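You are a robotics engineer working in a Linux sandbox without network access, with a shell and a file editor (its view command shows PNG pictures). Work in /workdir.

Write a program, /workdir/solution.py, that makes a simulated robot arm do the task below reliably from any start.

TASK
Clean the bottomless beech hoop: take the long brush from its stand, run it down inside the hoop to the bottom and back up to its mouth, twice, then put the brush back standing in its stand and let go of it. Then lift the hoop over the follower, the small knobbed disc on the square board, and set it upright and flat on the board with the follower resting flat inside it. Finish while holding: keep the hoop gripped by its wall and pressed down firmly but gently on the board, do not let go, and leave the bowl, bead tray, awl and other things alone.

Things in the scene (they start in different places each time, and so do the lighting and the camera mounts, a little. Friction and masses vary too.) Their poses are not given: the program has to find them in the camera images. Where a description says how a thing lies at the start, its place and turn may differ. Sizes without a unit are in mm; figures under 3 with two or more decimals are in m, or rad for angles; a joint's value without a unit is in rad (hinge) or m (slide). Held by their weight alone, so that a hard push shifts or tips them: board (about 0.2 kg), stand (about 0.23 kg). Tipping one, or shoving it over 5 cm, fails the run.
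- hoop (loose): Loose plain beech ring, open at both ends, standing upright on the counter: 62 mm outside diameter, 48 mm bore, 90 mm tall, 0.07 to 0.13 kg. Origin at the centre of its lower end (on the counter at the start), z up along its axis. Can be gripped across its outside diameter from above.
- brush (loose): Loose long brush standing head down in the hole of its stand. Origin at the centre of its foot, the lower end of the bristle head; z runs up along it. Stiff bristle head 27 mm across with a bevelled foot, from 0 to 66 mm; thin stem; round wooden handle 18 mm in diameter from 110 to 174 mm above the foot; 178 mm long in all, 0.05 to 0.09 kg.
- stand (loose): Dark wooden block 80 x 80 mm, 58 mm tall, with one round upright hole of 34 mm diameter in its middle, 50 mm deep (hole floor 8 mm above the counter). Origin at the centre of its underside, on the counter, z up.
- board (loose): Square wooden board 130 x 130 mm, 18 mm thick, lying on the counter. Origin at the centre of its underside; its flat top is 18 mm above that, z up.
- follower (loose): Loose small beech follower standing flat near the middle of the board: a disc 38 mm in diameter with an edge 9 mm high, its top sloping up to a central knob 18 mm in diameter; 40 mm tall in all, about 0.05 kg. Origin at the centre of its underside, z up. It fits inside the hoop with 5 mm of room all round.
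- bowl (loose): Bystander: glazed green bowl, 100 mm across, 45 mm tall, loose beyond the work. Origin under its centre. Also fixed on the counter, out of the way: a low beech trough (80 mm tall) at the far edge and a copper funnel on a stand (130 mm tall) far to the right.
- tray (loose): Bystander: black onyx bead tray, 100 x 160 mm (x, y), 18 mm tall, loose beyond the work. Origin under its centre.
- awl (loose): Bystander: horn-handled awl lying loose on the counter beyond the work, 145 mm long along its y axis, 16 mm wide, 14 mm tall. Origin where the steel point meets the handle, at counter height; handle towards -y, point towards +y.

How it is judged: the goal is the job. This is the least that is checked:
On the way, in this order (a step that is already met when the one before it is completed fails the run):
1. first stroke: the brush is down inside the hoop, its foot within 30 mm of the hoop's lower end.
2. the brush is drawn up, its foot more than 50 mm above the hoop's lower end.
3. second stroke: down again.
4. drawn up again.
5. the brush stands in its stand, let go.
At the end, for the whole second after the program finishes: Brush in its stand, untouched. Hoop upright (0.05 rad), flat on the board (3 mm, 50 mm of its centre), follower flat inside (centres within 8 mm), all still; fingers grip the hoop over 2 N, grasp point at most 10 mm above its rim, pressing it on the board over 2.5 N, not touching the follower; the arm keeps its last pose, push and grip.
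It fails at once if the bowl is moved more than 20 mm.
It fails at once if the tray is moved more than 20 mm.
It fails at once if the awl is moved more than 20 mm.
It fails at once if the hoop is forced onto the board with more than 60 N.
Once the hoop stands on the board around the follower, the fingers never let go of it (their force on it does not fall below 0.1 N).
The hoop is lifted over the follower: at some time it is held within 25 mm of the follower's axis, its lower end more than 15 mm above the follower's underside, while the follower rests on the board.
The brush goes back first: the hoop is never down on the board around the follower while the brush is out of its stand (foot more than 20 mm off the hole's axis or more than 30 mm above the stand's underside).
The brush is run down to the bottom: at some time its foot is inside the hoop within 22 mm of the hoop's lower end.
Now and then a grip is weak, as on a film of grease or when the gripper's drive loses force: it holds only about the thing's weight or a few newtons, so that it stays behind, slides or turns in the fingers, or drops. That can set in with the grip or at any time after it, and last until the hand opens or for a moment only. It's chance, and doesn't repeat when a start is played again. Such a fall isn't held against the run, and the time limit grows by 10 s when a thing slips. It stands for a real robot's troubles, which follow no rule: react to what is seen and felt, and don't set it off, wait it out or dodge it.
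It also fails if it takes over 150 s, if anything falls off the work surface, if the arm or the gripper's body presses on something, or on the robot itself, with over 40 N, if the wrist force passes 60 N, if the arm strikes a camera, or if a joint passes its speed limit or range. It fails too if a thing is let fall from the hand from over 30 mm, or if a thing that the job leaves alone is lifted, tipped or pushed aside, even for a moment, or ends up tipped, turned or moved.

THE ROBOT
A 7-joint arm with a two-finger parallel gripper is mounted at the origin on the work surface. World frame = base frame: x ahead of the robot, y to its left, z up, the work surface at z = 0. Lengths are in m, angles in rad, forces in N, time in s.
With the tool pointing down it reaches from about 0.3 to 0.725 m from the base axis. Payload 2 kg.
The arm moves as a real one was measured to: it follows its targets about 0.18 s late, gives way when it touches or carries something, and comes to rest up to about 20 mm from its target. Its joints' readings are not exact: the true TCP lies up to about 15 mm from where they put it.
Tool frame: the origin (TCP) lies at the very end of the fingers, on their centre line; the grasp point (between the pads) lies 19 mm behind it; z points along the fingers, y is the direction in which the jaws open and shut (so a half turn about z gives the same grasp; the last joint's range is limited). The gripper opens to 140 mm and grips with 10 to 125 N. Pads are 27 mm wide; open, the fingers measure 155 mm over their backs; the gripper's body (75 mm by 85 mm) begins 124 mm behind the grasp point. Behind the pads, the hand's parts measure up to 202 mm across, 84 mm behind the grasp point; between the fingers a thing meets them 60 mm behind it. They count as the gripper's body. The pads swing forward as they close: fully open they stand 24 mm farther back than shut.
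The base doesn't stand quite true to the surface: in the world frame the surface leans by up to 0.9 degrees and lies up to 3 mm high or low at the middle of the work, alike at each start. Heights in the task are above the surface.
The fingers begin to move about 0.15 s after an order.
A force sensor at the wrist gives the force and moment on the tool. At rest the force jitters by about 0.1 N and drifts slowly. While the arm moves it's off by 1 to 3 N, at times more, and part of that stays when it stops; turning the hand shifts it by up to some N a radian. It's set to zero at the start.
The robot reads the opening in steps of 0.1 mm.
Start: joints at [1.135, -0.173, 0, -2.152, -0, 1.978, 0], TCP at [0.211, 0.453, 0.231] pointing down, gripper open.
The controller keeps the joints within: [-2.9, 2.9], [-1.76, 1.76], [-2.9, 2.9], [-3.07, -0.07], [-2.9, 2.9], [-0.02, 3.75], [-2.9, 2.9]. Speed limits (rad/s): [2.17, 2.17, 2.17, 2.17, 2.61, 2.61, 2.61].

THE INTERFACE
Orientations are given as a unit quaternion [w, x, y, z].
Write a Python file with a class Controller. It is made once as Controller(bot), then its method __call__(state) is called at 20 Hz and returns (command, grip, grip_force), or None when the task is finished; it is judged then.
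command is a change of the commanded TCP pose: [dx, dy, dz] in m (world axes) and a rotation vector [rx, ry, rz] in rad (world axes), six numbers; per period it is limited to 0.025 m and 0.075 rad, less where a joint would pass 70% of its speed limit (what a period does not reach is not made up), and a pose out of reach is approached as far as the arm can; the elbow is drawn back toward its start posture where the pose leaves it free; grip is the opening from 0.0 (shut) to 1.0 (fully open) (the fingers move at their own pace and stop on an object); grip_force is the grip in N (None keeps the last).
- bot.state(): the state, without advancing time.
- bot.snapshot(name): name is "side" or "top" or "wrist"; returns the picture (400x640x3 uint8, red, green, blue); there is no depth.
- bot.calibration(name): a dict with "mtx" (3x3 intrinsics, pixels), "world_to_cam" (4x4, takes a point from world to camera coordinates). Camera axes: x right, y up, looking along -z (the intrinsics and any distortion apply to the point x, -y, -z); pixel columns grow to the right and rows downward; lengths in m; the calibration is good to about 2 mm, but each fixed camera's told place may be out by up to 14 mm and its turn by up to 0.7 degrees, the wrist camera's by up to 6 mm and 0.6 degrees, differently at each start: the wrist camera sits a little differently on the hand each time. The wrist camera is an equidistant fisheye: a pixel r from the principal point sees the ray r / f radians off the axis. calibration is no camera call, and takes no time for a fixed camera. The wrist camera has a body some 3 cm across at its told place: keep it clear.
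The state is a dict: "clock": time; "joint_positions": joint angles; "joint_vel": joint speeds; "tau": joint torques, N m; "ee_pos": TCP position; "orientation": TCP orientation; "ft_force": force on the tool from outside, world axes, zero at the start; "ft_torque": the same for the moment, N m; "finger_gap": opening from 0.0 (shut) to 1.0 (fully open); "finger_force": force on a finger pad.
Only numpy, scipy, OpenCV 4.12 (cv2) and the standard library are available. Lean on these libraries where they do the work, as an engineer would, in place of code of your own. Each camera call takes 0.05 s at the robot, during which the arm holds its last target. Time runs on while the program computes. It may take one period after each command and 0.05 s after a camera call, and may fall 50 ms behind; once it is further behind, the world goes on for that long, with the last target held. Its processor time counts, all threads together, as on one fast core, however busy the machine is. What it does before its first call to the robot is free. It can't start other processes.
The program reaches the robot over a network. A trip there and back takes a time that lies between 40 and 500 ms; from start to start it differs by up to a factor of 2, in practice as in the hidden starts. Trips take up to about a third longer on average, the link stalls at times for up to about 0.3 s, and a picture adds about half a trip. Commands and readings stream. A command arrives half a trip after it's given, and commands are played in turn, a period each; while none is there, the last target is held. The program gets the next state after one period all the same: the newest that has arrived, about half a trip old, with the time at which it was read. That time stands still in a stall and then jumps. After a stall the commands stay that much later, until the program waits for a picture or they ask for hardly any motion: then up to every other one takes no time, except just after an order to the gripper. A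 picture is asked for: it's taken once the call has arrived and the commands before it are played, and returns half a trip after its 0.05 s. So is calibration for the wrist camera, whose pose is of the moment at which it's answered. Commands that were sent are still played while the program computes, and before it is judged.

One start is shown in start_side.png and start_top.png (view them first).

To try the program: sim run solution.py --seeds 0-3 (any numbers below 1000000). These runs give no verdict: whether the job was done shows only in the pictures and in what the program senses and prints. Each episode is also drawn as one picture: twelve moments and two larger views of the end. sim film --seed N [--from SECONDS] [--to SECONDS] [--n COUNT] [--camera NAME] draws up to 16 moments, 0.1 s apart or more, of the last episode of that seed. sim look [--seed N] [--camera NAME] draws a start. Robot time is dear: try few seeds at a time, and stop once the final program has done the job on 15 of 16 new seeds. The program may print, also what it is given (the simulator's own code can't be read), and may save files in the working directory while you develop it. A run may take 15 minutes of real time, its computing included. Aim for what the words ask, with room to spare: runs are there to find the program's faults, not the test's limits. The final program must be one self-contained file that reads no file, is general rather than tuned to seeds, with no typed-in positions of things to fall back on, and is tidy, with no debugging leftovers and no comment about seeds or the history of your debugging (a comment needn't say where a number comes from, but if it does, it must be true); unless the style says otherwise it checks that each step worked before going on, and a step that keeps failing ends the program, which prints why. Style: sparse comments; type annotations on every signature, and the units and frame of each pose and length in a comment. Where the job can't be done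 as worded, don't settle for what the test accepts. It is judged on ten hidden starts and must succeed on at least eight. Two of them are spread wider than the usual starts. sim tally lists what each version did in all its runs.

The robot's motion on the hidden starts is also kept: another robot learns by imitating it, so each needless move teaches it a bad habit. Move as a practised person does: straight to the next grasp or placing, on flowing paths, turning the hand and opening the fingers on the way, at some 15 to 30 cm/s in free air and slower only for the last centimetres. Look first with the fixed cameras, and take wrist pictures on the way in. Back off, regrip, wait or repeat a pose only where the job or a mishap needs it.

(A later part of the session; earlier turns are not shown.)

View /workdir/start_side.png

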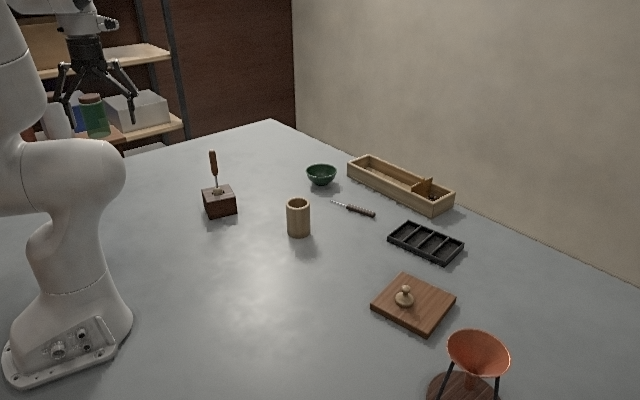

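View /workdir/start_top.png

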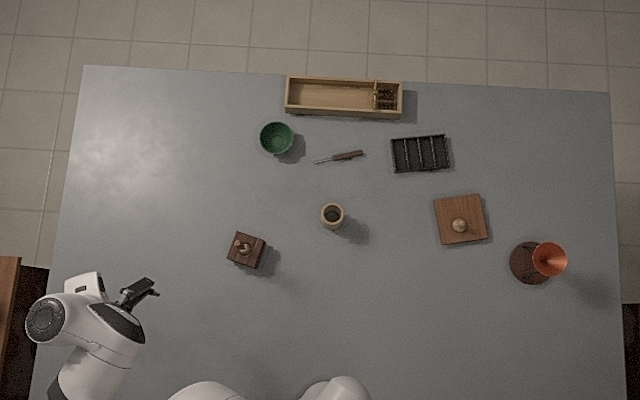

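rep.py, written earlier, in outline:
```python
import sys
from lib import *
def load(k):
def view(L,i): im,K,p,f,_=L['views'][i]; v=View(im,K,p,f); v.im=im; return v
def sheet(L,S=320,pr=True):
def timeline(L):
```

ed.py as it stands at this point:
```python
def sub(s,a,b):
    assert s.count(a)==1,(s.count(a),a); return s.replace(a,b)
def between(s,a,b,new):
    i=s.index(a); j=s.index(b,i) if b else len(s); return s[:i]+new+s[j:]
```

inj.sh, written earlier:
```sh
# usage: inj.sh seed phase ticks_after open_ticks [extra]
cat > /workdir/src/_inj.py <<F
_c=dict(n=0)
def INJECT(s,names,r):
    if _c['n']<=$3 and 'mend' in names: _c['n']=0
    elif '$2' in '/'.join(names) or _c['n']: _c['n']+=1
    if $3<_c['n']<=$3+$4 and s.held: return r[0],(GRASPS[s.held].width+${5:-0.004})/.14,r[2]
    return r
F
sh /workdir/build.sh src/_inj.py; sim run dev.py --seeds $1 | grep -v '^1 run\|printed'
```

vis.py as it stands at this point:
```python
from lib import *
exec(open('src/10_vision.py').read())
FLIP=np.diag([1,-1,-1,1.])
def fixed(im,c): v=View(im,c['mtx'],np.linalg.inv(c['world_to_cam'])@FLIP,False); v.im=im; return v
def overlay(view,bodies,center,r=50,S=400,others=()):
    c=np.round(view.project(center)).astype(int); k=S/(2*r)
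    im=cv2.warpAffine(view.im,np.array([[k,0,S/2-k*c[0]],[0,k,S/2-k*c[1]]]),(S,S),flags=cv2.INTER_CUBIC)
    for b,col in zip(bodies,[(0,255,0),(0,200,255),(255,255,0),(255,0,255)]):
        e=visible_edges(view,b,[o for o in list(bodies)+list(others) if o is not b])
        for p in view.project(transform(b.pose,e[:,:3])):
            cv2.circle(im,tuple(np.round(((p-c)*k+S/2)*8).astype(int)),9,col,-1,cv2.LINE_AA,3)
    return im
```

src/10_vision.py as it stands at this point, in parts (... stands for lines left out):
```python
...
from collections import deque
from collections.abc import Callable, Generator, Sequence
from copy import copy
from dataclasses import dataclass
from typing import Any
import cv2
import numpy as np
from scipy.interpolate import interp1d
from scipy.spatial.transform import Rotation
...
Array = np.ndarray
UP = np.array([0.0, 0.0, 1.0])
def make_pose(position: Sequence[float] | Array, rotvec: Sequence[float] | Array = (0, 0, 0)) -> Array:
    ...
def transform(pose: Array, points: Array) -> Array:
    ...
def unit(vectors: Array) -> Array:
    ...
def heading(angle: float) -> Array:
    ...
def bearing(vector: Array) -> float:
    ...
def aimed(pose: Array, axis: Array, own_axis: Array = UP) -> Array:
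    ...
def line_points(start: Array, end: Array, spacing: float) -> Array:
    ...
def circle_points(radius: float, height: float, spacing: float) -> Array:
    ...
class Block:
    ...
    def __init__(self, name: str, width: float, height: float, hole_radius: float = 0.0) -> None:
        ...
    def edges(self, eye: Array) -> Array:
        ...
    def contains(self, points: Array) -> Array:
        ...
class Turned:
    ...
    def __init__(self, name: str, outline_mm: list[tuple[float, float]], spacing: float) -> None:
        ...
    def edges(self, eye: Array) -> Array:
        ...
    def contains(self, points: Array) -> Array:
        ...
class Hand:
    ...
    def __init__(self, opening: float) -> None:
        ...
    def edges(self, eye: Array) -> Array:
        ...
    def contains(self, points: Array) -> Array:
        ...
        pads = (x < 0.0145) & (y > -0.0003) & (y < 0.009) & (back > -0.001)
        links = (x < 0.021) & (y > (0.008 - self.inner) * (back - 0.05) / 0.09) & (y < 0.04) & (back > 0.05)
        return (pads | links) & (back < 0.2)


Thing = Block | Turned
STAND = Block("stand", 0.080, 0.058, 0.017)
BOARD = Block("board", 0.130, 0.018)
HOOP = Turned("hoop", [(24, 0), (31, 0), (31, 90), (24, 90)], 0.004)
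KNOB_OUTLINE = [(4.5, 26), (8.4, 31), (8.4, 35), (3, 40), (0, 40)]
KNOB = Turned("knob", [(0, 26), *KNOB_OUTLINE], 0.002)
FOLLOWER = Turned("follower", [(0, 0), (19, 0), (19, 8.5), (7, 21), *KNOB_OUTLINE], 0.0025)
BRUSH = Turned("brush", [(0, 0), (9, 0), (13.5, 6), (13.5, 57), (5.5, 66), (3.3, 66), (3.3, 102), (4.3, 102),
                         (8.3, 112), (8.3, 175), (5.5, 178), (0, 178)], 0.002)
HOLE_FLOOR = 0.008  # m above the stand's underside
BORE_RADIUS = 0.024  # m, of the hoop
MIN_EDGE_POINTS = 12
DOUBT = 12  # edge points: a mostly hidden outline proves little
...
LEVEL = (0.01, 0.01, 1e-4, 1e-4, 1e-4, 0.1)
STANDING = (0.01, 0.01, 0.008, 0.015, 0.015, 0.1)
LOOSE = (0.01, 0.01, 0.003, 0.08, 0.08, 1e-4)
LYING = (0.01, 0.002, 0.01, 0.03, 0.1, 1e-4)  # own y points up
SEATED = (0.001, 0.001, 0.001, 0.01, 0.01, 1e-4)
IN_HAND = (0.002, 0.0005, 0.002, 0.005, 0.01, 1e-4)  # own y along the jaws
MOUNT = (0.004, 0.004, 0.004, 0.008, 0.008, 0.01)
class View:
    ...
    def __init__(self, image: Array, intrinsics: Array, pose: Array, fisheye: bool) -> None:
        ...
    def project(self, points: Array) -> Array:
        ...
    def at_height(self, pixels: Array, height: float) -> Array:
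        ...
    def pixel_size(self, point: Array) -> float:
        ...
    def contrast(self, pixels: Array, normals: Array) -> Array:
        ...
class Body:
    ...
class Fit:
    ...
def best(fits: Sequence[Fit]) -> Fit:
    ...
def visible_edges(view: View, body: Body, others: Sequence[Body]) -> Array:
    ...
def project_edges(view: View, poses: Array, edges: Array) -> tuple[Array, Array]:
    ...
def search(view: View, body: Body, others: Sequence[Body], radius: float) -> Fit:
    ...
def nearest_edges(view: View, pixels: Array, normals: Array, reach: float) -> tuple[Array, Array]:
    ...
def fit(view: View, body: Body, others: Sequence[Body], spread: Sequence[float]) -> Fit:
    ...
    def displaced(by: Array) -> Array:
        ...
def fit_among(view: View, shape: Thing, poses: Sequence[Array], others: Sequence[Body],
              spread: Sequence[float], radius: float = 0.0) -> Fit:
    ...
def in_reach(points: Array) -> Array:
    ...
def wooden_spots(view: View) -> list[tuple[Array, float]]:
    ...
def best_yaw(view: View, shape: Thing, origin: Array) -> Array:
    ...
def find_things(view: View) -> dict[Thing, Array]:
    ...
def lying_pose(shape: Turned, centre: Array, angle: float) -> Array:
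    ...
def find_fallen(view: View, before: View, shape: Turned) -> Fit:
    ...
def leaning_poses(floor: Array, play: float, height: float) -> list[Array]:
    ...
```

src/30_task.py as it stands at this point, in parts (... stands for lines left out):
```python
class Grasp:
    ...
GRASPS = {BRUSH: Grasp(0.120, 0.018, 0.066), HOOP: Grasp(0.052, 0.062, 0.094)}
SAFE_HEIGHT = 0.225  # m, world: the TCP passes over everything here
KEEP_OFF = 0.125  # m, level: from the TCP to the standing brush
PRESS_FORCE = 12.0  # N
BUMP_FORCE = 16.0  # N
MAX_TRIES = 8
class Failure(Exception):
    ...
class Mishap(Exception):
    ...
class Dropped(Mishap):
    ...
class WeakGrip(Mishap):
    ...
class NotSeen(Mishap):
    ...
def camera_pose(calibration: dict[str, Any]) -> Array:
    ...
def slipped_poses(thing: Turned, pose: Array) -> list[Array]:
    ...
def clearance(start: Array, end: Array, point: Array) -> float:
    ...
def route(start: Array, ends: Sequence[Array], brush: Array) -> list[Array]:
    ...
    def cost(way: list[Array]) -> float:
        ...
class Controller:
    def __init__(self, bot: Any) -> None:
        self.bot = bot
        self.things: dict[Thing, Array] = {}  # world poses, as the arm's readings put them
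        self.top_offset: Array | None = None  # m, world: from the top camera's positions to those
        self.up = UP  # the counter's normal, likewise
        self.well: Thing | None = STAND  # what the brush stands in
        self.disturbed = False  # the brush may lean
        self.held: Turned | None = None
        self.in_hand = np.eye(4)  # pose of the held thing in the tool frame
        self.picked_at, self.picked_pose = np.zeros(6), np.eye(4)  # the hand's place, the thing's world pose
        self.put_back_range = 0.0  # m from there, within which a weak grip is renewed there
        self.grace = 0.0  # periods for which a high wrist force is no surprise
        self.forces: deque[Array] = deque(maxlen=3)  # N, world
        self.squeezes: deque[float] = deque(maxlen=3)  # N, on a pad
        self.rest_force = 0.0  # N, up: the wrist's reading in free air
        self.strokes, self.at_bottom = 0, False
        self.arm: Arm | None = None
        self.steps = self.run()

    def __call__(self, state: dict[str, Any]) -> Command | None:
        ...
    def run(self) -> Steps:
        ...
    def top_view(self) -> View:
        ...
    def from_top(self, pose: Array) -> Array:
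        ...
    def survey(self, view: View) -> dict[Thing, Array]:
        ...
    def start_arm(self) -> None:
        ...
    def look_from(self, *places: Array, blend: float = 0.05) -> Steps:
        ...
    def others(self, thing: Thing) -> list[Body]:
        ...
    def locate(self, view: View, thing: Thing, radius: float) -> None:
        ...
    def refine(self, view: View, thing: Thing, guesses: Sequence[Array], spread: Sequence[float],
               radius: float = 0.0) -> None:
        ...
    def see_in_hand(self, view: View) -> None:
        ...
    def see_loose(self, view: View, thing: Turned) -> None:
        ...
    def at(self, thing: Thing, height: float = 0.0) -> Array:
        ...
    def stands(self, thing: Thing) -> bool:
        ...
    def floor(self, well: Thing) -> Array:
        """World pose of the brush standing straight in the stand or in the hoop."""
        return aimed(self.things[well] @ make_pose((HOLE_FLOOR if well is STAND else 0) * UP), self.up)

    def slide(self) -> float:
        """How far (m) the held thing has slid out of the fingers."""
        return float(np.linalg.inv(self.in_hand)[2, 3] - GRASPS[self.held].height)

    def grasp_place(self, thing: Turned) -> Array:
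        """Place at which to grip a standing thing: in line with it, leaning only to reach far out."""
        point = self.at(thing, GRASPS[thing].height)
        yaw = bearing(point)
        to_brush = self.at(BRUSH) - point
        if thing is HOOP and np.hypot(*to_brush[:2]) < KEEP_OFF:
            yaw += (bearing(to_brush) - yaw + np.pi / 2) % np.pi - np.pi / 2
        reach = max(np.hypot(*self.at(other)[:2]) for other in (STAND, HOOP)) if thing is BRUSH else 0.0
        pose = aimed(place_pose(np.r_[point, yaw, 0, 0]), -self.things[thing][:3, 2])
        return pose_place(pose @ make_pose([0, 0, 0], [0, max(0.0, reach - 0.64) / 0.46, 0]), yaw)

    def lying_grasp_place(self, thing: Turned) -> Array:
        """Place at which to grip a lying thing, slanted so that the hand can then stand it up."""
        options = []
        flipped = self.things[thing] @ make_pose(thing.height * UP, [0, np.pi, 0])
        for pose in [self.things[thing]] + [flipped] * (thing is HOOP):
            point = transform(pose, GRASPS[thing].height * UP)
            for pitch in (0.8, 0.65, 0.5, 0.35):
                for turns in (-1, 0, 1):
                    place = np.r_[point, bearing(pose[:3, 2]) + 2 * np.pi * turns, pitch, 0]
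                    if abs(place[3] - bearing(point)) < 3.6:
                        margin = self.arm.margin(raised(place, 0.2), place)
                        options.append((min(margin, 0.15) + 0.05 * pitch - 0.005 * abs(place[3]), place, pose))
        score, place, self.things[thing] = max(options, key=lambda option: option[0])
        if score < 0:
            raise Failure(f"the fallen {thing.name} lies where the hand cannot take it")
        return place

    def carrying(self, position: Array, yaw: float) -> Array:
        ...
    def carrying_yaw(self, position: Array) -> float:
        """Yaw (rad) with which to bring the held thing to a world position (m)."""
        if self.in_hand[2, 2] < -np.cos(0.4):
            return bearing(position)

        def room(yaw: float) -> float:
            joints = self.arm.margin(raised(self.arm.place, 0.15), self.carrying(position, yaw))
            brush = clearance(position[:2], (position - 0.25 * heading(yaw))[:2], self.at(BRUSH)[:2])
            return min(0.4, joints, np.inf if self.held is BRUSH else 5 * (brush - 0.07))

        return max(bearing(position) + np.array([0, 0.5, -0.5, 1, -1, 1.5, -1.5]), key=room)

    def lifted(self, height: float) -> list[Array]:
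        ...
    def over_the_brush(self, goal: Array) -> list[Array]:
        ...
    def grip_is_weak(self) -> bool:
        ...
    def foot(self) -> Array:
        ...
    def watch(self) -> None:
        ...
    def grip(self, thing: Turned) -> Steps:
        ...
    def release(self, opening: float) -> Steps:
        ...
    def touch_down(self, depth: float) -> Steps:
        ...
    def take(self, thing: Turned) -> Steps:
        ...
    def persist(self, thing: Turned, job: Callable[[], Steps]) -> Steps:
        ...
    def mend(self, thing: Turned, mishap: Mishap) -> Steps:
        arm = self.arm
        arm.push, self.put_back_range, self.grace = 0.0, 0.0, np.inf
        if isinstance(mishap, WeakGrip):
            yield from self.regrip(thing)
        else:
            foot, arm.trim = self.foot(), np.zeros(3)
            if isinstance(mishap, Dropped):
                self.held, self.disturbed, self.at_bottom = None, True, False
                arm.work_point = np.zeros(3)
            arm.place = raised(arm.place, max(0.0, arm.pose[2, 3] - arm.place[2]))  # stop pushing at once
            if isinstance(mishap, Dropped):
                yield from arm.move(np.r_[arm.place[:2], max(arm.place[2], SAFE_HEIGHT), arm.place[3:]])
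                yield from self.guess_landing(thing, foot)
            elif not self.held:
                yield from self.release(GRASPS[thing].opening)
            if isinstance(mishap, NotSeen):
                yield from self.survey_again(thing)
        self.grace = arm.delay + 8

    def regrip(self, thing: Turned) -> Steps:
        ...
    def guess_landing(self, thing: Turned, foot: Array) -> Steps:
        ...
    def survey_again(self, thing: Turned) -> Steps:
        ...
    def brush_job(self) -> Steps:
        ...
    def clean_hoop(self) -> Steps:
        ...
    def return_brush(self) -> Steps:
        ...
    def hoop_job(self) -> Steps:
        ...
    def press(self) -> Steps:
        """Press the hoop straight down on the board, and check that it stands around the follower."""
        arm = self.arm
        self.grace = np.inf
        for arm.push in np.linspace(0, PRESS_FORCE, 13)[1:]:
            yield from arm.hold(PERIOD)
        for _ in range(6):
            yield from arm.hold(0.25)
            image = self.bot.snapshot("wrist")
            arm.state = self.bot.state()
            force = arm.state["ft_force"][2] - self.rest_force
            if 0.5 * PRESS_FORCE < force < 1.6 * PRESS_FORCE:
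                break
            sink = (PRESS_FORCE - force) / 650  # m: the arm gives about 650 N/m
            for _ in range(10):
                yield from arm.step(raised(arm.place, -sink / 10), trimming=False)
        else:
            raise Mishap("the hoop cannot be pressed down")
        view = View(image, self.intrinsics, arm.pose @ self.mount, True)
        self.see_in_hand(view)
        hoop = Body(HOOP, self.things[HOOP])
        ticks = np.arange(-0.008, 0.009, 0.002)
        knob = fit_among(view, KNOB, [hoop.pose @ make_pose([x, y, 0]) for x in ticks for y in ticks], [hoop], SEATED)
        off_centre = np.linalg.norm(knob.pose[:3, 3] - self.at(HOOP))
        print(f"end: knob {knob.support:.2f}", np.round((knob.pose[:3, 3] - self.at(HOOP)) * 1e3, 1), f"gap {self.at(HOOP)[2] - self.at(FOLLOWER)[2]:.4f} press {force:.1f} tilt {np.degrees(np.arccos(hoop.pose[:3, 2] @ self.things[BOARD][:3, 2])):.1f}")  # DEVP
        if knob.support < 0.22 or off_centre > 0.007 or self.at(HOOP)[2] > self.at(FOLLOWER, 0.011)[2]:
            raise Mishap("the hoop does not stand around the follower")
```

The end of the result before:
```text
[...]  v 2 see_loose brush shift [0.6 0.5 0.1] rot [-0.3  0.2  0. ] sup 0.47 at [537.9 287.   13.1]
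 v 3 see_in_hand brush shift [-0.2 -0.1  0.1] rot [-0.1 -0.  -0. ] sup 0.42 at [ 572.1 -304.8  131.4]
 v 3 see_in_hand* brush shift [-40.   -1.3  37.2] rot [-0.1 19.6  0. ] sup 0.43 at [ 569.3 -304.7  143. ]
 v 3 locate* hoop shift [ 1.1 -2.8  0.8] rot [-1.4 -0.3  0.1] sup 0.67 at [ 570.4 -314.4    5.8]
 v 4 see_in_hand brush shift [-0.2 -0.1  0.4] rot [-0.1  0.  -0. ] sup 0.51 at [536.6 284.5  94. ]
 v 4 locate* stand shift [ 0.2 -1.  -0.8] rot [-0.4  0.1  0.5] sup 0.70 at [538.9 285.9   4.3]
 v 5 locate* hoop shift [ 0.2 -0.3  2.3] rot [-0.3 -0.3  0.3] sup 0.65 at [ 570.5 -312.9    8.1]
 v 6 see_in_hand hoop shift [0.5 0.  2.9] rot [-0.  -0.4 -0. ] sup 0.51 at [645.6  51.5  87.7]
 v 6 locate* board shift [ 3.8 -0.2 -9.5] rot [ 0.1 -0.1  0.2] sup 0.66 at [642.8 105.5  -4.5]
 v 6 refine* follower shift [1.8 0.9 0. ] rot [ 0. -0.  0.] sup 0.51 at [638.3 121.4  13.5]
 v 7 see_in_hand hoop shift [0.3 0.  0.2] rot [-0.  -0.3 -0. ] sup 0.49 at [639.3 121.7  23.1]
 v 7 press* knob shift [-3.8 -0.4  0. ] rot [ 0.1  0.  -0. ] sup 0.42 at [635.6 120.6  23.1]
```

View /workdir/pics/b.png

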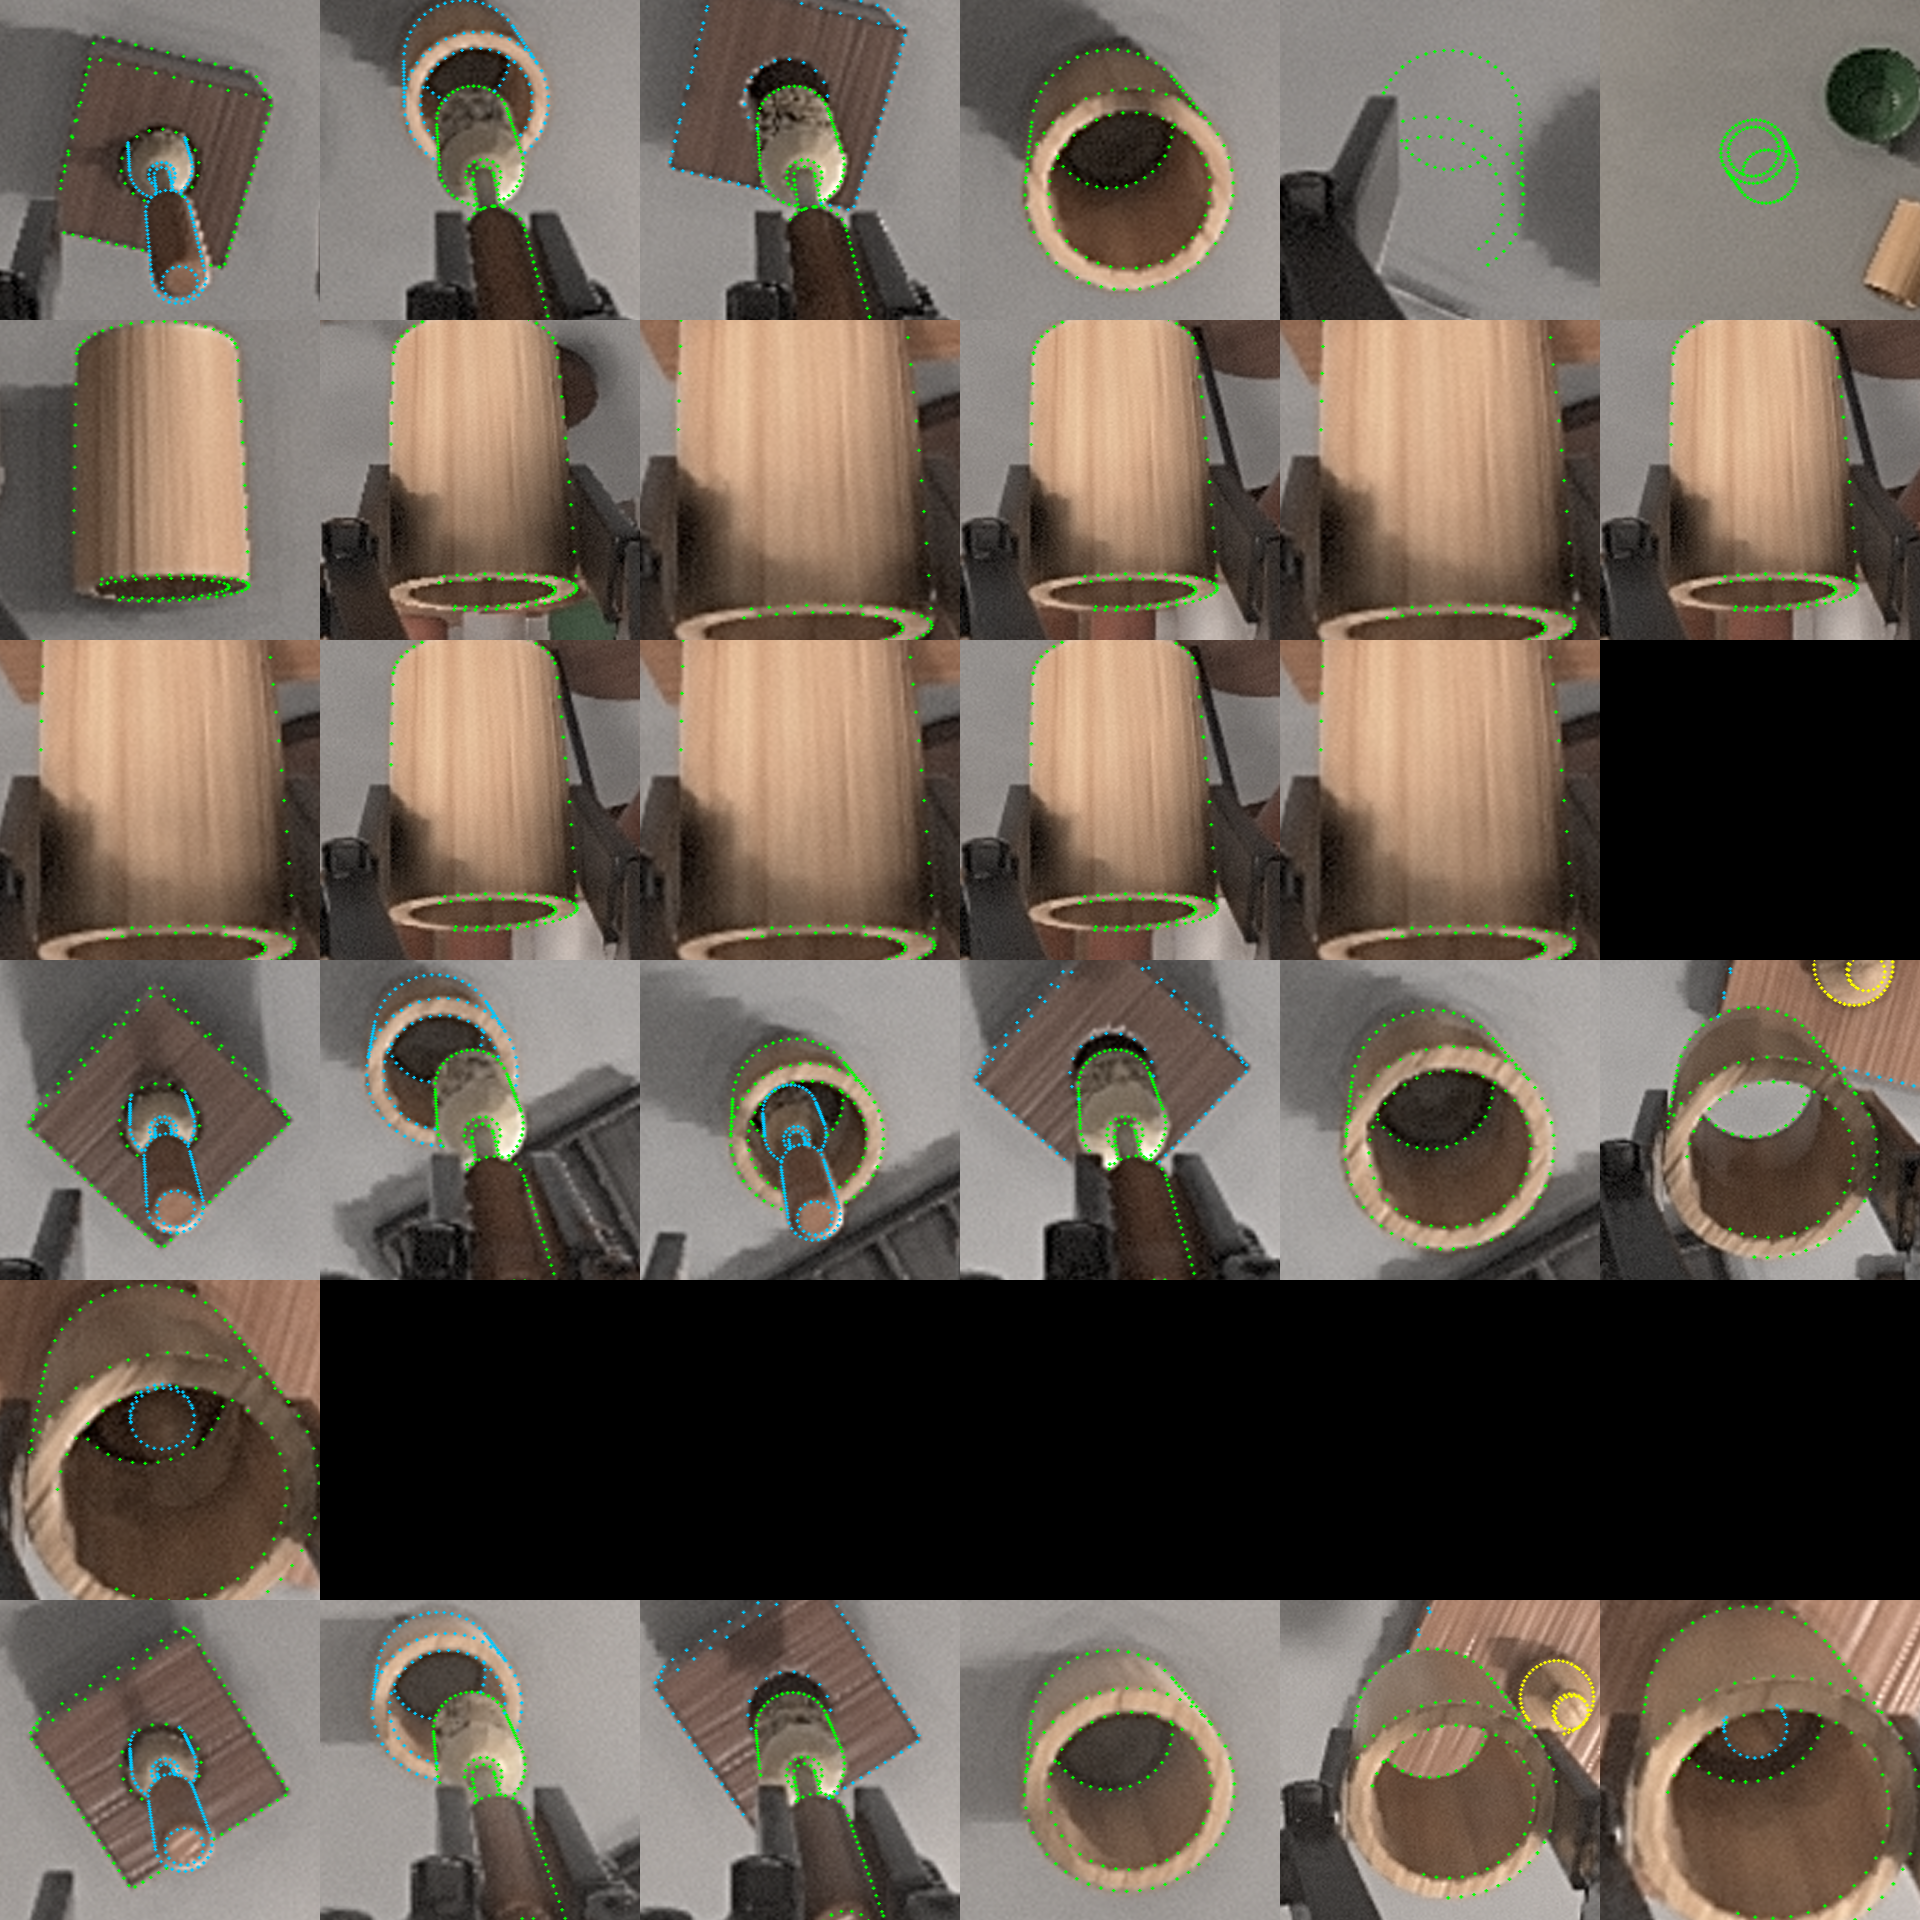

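```bash
cd /workdir; cat > t20.py <<'E'
from rep import *
ims=[]
for k in ('-1','-2','-4','-5','-6','-8','-9','-10','-11'):
    L=load(k);fs=[f for f in L['fits'] if f[1]=='board' and f[8]=='locate*']
    if not fs: continue
    f=fs[0];v=view(L,f[0]);oth=[Body(sh(n),p) for n,p in f[3]];p0=f[6];sight=p0[:3,3]-v.pose[:3,3]
    hz=[g for g in L['fits'] if g[1]=='hoop' and 'see_in' in g[8]][-1][6][2,3]-.018
    o=[fit(v,Body(BOARD,make_pose(sight/sight[2]*r)@p0),oth,STANDING) for r in (-.012,-.006,0,.006,.012,.018)]
    print(k,'contact %.1f'%(hz*1e3),'prior %.1f'%(f[2][2,3]*1e3),[(round(r.pose[2,3]*1e3,1),round(r.support,2)) for r in o])
    if len(ims)<3: ims.append(overlay(v,[Body(BOARD,p0)],p0[:3,3],95,640,oth))
save('b.png',grid(ims,3))
E
python3 t20.py | sed 's/np.float64//g'
```

View /workdir/pics/b.png

```text
-1 contact 5.1 prior 5.0 [((-5.9), 0.65), ((-5.2), 0.66), ((-4.6), 0.66), ((-4.1), 0.66), ((-0.8), 0.65), ((-0.1), 0.62)]
-2 contact 6.2 prior 3.2 [((2.0), 0.78), ((2.0), 0.78), ((2.2), 0.78), ((2.4), 0.78), ((2.7), 0.78), ((2.8), 0.77)]
-4 contact 7.4 prior 3.1 [((-0.4), 0.8), ((-0.2), 0.81), ((-0.1), 0.81), ((0.2), 0.81), ((0.3), 0.81), ((0.5), 0.81)]
-5 contact 5.0 prior 4.4 [((3.2), 0.62), ((3.3), 0.61), ((3.6), 0.6), ((3.8), 0.6), ((4.1), 0.6), ((4.4), 0.6)]
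-6 contact 6.0 prior 3.1 [((0.2), 0.77), ((0.5), 0.77), ((0.6), 0.77), ((0.9), 0.77), ((1.1), 0.77), ((1.5), 0.77)]
-8 contact 9.9 prior 7.1 [((6.8), 0.65), ((7.3), 0.64), ((7.5), 0.64), ((7.6), 0.65), ((15.9), 0.56), ((17.2), 0.56)]
-9 contact 7.7 prior 9.1 [((6.0), 0.67), ((6.3), 0.68), ((6.3), 0.68), ((6.5), 0.68), ((6.7), 0.69), ((6.9), 0.69)]
-10 contact 4.2 prior 10.9 [((5.0), 0.82), ((5.1), 0.82), ((5.2), 0.81), ((5.3), 0.82), ((5.4), 0.81), ((5.4), 0.81)]
-11 contact 7.1 prior 6.4 [((-1.5), 0.73), ((-1.4), 0.73), ((-1.1), 0.73), ((-0.8), 0.74), ((-0.6), 0.73), ((-0.4), 0.73)]
```

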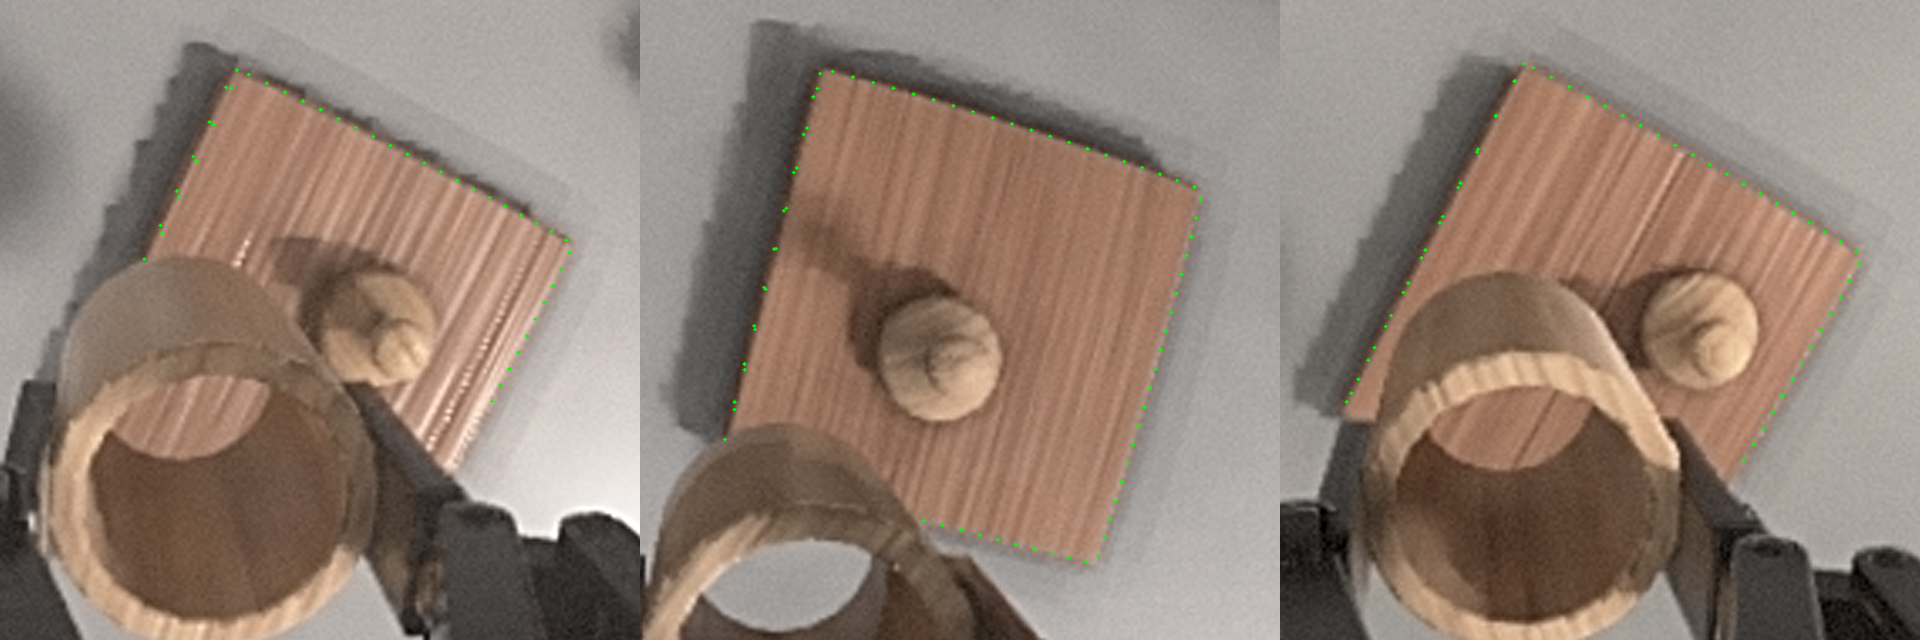

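```bash
cd /workdir; python3 - <<'E'
from ed import *
s=open('src/10_vision.py').read()
s=sub(s,'BOARD = Block("board", 0.130, 0.018)','BOARD = Block("board", 0.1283, 0.018)  # as wide as its top looks')
open('src/10_vision.py','w').write(s)
s=open('src/30_task.py').read()
s=sub(s,'''        if knob.support < 0.22 or off_centre > 0.007 or self.at(HOOP)[2] > self.at(FOLLOWER, 0.011)[2]:
''','''        astray = not self.slanted() and (knob.support < 0.22 or off_centre > 0.007)
        if astray or self.at(HOOP)[2] > self.at(FOLLOWER, 0.010)[2]:
''')
s=sub(s,"        if self.in_hand[2, 2] < -np.cos(0.4):","        if not self.slanted():")
s=sub(s,"    def grasp_place(",'''    def slanted(self) -> bool:
        """Whether the held thing sits across the fingers, as one picked up lying does."""
        return self.in_hand[2, 2] > -np.cos(0.4)

    def grasp_place(''')
s=sub(s,"        self.disturbed = False  # the brush may lean\n","        self.disturbed = False  # the thing to take has been dropped\n        self.thrown = np.zeros(3)  # m, world: which way it was going\n")
s=sub(s,"                arm.work_point = np.zeros(3)\n","                self.thrown, arm.work_point = arm.place[:3] - arm.pose[:3, 3], np.zeros(3)\n")
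s=sub(s,"                        options.append((min(margin, 0.15) + 0.05 * pitch - 0.005 * abs(place[3]), place, pose))","""                        likely = 0.04 * (pose[:3, 2] @ self.thrown > 0)  # a thing topples top first
                        score = min(margin, 0.15) + 0.05 * pitch - 0.005 * abs(place[3]) + likely
                        options.append((score if margin > 0 else -1.0, place, pose))""")
s=sub(s,"        if score < 0:","        if score == -1.0:")
open('src/30_task.py','w').write(s)
E
sh inj.sh 13 clean_hoop/look_from 28 1 0.002; sh inj.sh 14 hoop_job/look_from 22 1 0.002; python3 rep.py -2 -1
```

View /workdir/pics/b.png

```text
seed 13: ran (40.72 s, 0.84 s of it while the program computed)
  peaks (forces smoothed over 0.04 s; joint_speed as a share of its limit): {'wrist_N': 17.42, 'joint_speed': 0.23}
    13.0 s: the brush does not sit firmly in the fingers.
    end: knob 0.38 [-2.5  0.3 -0.1] gap 0.0054 press 18.0 tilt 0.9
    log 2204.939
seed 13 drawn, picture: /workdir/pics/film_34_13.png
seed 14: ran (34.77 s, 0.38 s of it while the program computed)
  peaks (forces smoothed over 0.04 s; joint_speed as a share of its limit): {'wrist_N': 16.33, 'joint_speed': 0.26}
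    end: knob 0.34 [-2.3 -0.   0.1] gap 0.0028 press 16.6 tilt 0.7
    log 2265.165
seed 14 drawn, picture: /workdir/pics/film_35_14.png
1.6 take/look_from | 4.8 take | 6.0 take/grip/wait_for | 6.8 clean_hoop/look_from | 11.3 clean_hoop | 13.0 mend/regrip | 13.4 mend/regrip/release | 13.6 mend/regrip | 14.2 mend/regrip/wait_for | 14.3 mend/regrip/grip/wait_for | 15.3 clean_hoop/look_from | 17.6 clean_hoop | 19.3 return_brush/look_from | 24.1 return_brush | 25.6 return_brush/release | 25.9 take/look_from | 30.3 take | 31.3 take/grip/wait_for | 32.2 hoop_job/look_from | 35.7 hoop_job | 37.4 hoop_job/press | 39.1 
cpu [0.1, 0.05, 0.52, 0.53, 0.07, 0.06, 0.08, 0.14] delay 13
 v 2 locate* stand shift [-0.7  1.3  5. ] rot [-0.1 -0.3  0.6] sup 0.69 at [538.  286.2   5. ]
 v 2 see_loose brush shift [0.6 0.5 0.1] rot [-0.3  0.2  0. ] sup 0.47 at [537.9 287.   13.1]
 v 3 see_in_hand brush shift [-2.3 -0.2 -1.3] rot [ 0.1 -0.   0. ] sup 0.40 at [ 570.2 -303.9  130. ]
 v 3 see_in_hand* brush shift [-47.6   1.4   2.3] rot [-0.  20.5  0. ] sup 0.52 at [ 574.9 -304.6  107.5]
 v 3 locate* hoop shift [ 1.1 -2.8  3. ] rot [-1.5 -0.4  0. ] sup 0.64 at [ 570.4 -314.4    8. ]
 v 4 see_in_hand brush shift [-2.3  0.2  0. ] rot [-0.1 -0.1 -0. ] sup 0.44 at [ 565.9 -309.8  136.8]
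 v 4 see_in_hand* brush shift [-44.5   1.5  20.6] rot [ 0.2 20.5 -0. ] sup 0.49 at [ 567.5 -309.3  131.4]
 v 4 locate* hoop shift [ 0.3 -1.1 -1.2] rot [-0.3 -0.2 -0. ] sup 0.68 at [ 570.7 -315.5    6.8]
 v 5 see_in_hand brush shift [-0.2 -0.   0.5] rot [-0.1 -0.2 -0. ] sup 0.54 at [535.5 284.9  93.9]
 v 5 locate* stand shift [ 0.5 -0.6 -0.4] rot [-0.3 -0.   0.6] sup 0.69 at [538.8 286.3   4.6]
 v 6 locate* hoop shift [-0.1  0.7  1.1] rot [-0.1  0.1  0.1] sup 0.65 at [ 570.6 -313.     7.9]
 v 7 see_in_hand hoop shift [0.5 0.  2.8] rot [ 0.  -0.4 -0. ] sup 0.48 at [645.5  51.5  86.9]
 v 7 locate* board shift [ 0.8  0.7 -5.3] rot [ 0.1 -0.1  0.1] sup 0.68 at [641.9 104.5  -0.2]
 v 7 refine* follower shift [ 1.5 -0.1  0. ] rot [-0. -0. -0.] sup 0.50 at [637.7 120.   17.8]
 v 8 see_in_hand hoop shift [0.1 0.1 0.6] rot [ 0.  -0.2 -0. ] sup 0.53 at [638.1 119.5  23.2]
 v 8 press* knob shift [-2.4  0.8 -0.1] rot [-0.1 -0.1  0. ] sup 0.38 at [635.5 119.8  23.1]
2.0 take/look_from | 6.3 take | 7.3 take/grip/wait_for | 8.4 clean_hoop/look_from | 11.6 clean_hoop | 14.7 return_brush/look_from | 17.9 return_brush | 19.4 return_brush/wait_for | 19.7 return_brush/release | 20.0 take/look_from | 23.2 take | 24.2 take/grip/wait_for | 25.1 hoop_job/look_from | 29.2 hoop_job | 31.1 hoop_job/press | 33.0 
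cpu [0.1, 0.05, 0.08, 0.06, 0.06, 0.29, 0.36] delay 16
 v 2 locate* stand shift [-1.5  0.9  5.4] rot [-0.2  0.2 -0.6] sup 0.51 at [594.8 -72.4   5.4]
 v 2 see_loose brush shift [-0.3  0.5 -0. ] rot [-1.1 -0.5 -0. ] sup 0.51 at [594.4 -71.9  13.4]
 v 3 see_in_hand brush shift [-0.6  0.2  0.8] rot [0.  0.1 0. ] sup 0.46 at [ 496.3 -192.4  133.4]
 v 3 locate* hoop shift [ 1.7 -1.5 -2.1] rot [-0.6 -0.9  0.9] sup 0.59 at [ 494.7 -196.7    3.3]
 v 4 see_in_hand brush shift [-0.3 -0.   1.3] rot [ 0. -0.  0.] sup 0.50 at [593.9 -71.7  95.3]
 v 4 locate* stand shift [-0.5  0.2  0.8] rot [-0.3 -0.  -0.1] sup 0.59 at [594.3 -74.4   6.1]
 v 5 locate* hoop shift [ 0.  -0.3  1. ] rot [-0.7  0.   0.1] sup 0.54 at [ 494.7 -195.3    4.3]
 v 6 see_in_hand hoop shift [-2.4 -0.1  0.4] rot [ 0.  -0.4 -0. ] sup 0.25 at [527.9 250.1  84.1]
 v 6 see_in_hand* hoop shift [ -2.4  -0.2 -16.2] rot [-0.1 -0.2 -0. ] sup 0.50 at [528.1 249.7  73.5]
 v 6 locate* board shift [ 0.9  0.7 -2.9] rot [ 0.  -0.  -0.3] sup 0.69 at [504.1 292.3   2.4]
 v 6 refine* follower shift [-0.1 -1.2 -0. ] rot [-0. -0.  0.] sup 0.36 at [502.2 319.8  20.4]
 v 7 see_in_hand hoop shift [ 0.3 -0.   0.1] rot [-0.1 -0.2 -0. ] sup 0.43 at [501.7 319.3  23.2]
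 v 7 see_in_hand* hoop shift [ 0.3 -0.  -5.9] rot [-0.1 -0.2 -0. ] sup 0.43 at [501.7 319.3  23.2]
 v 7 press* knob shift [-1.9  1.2  0.1] rot [-0.2  0.   0. ] sup 0.34 at [499.5 319.2  23.3]
```

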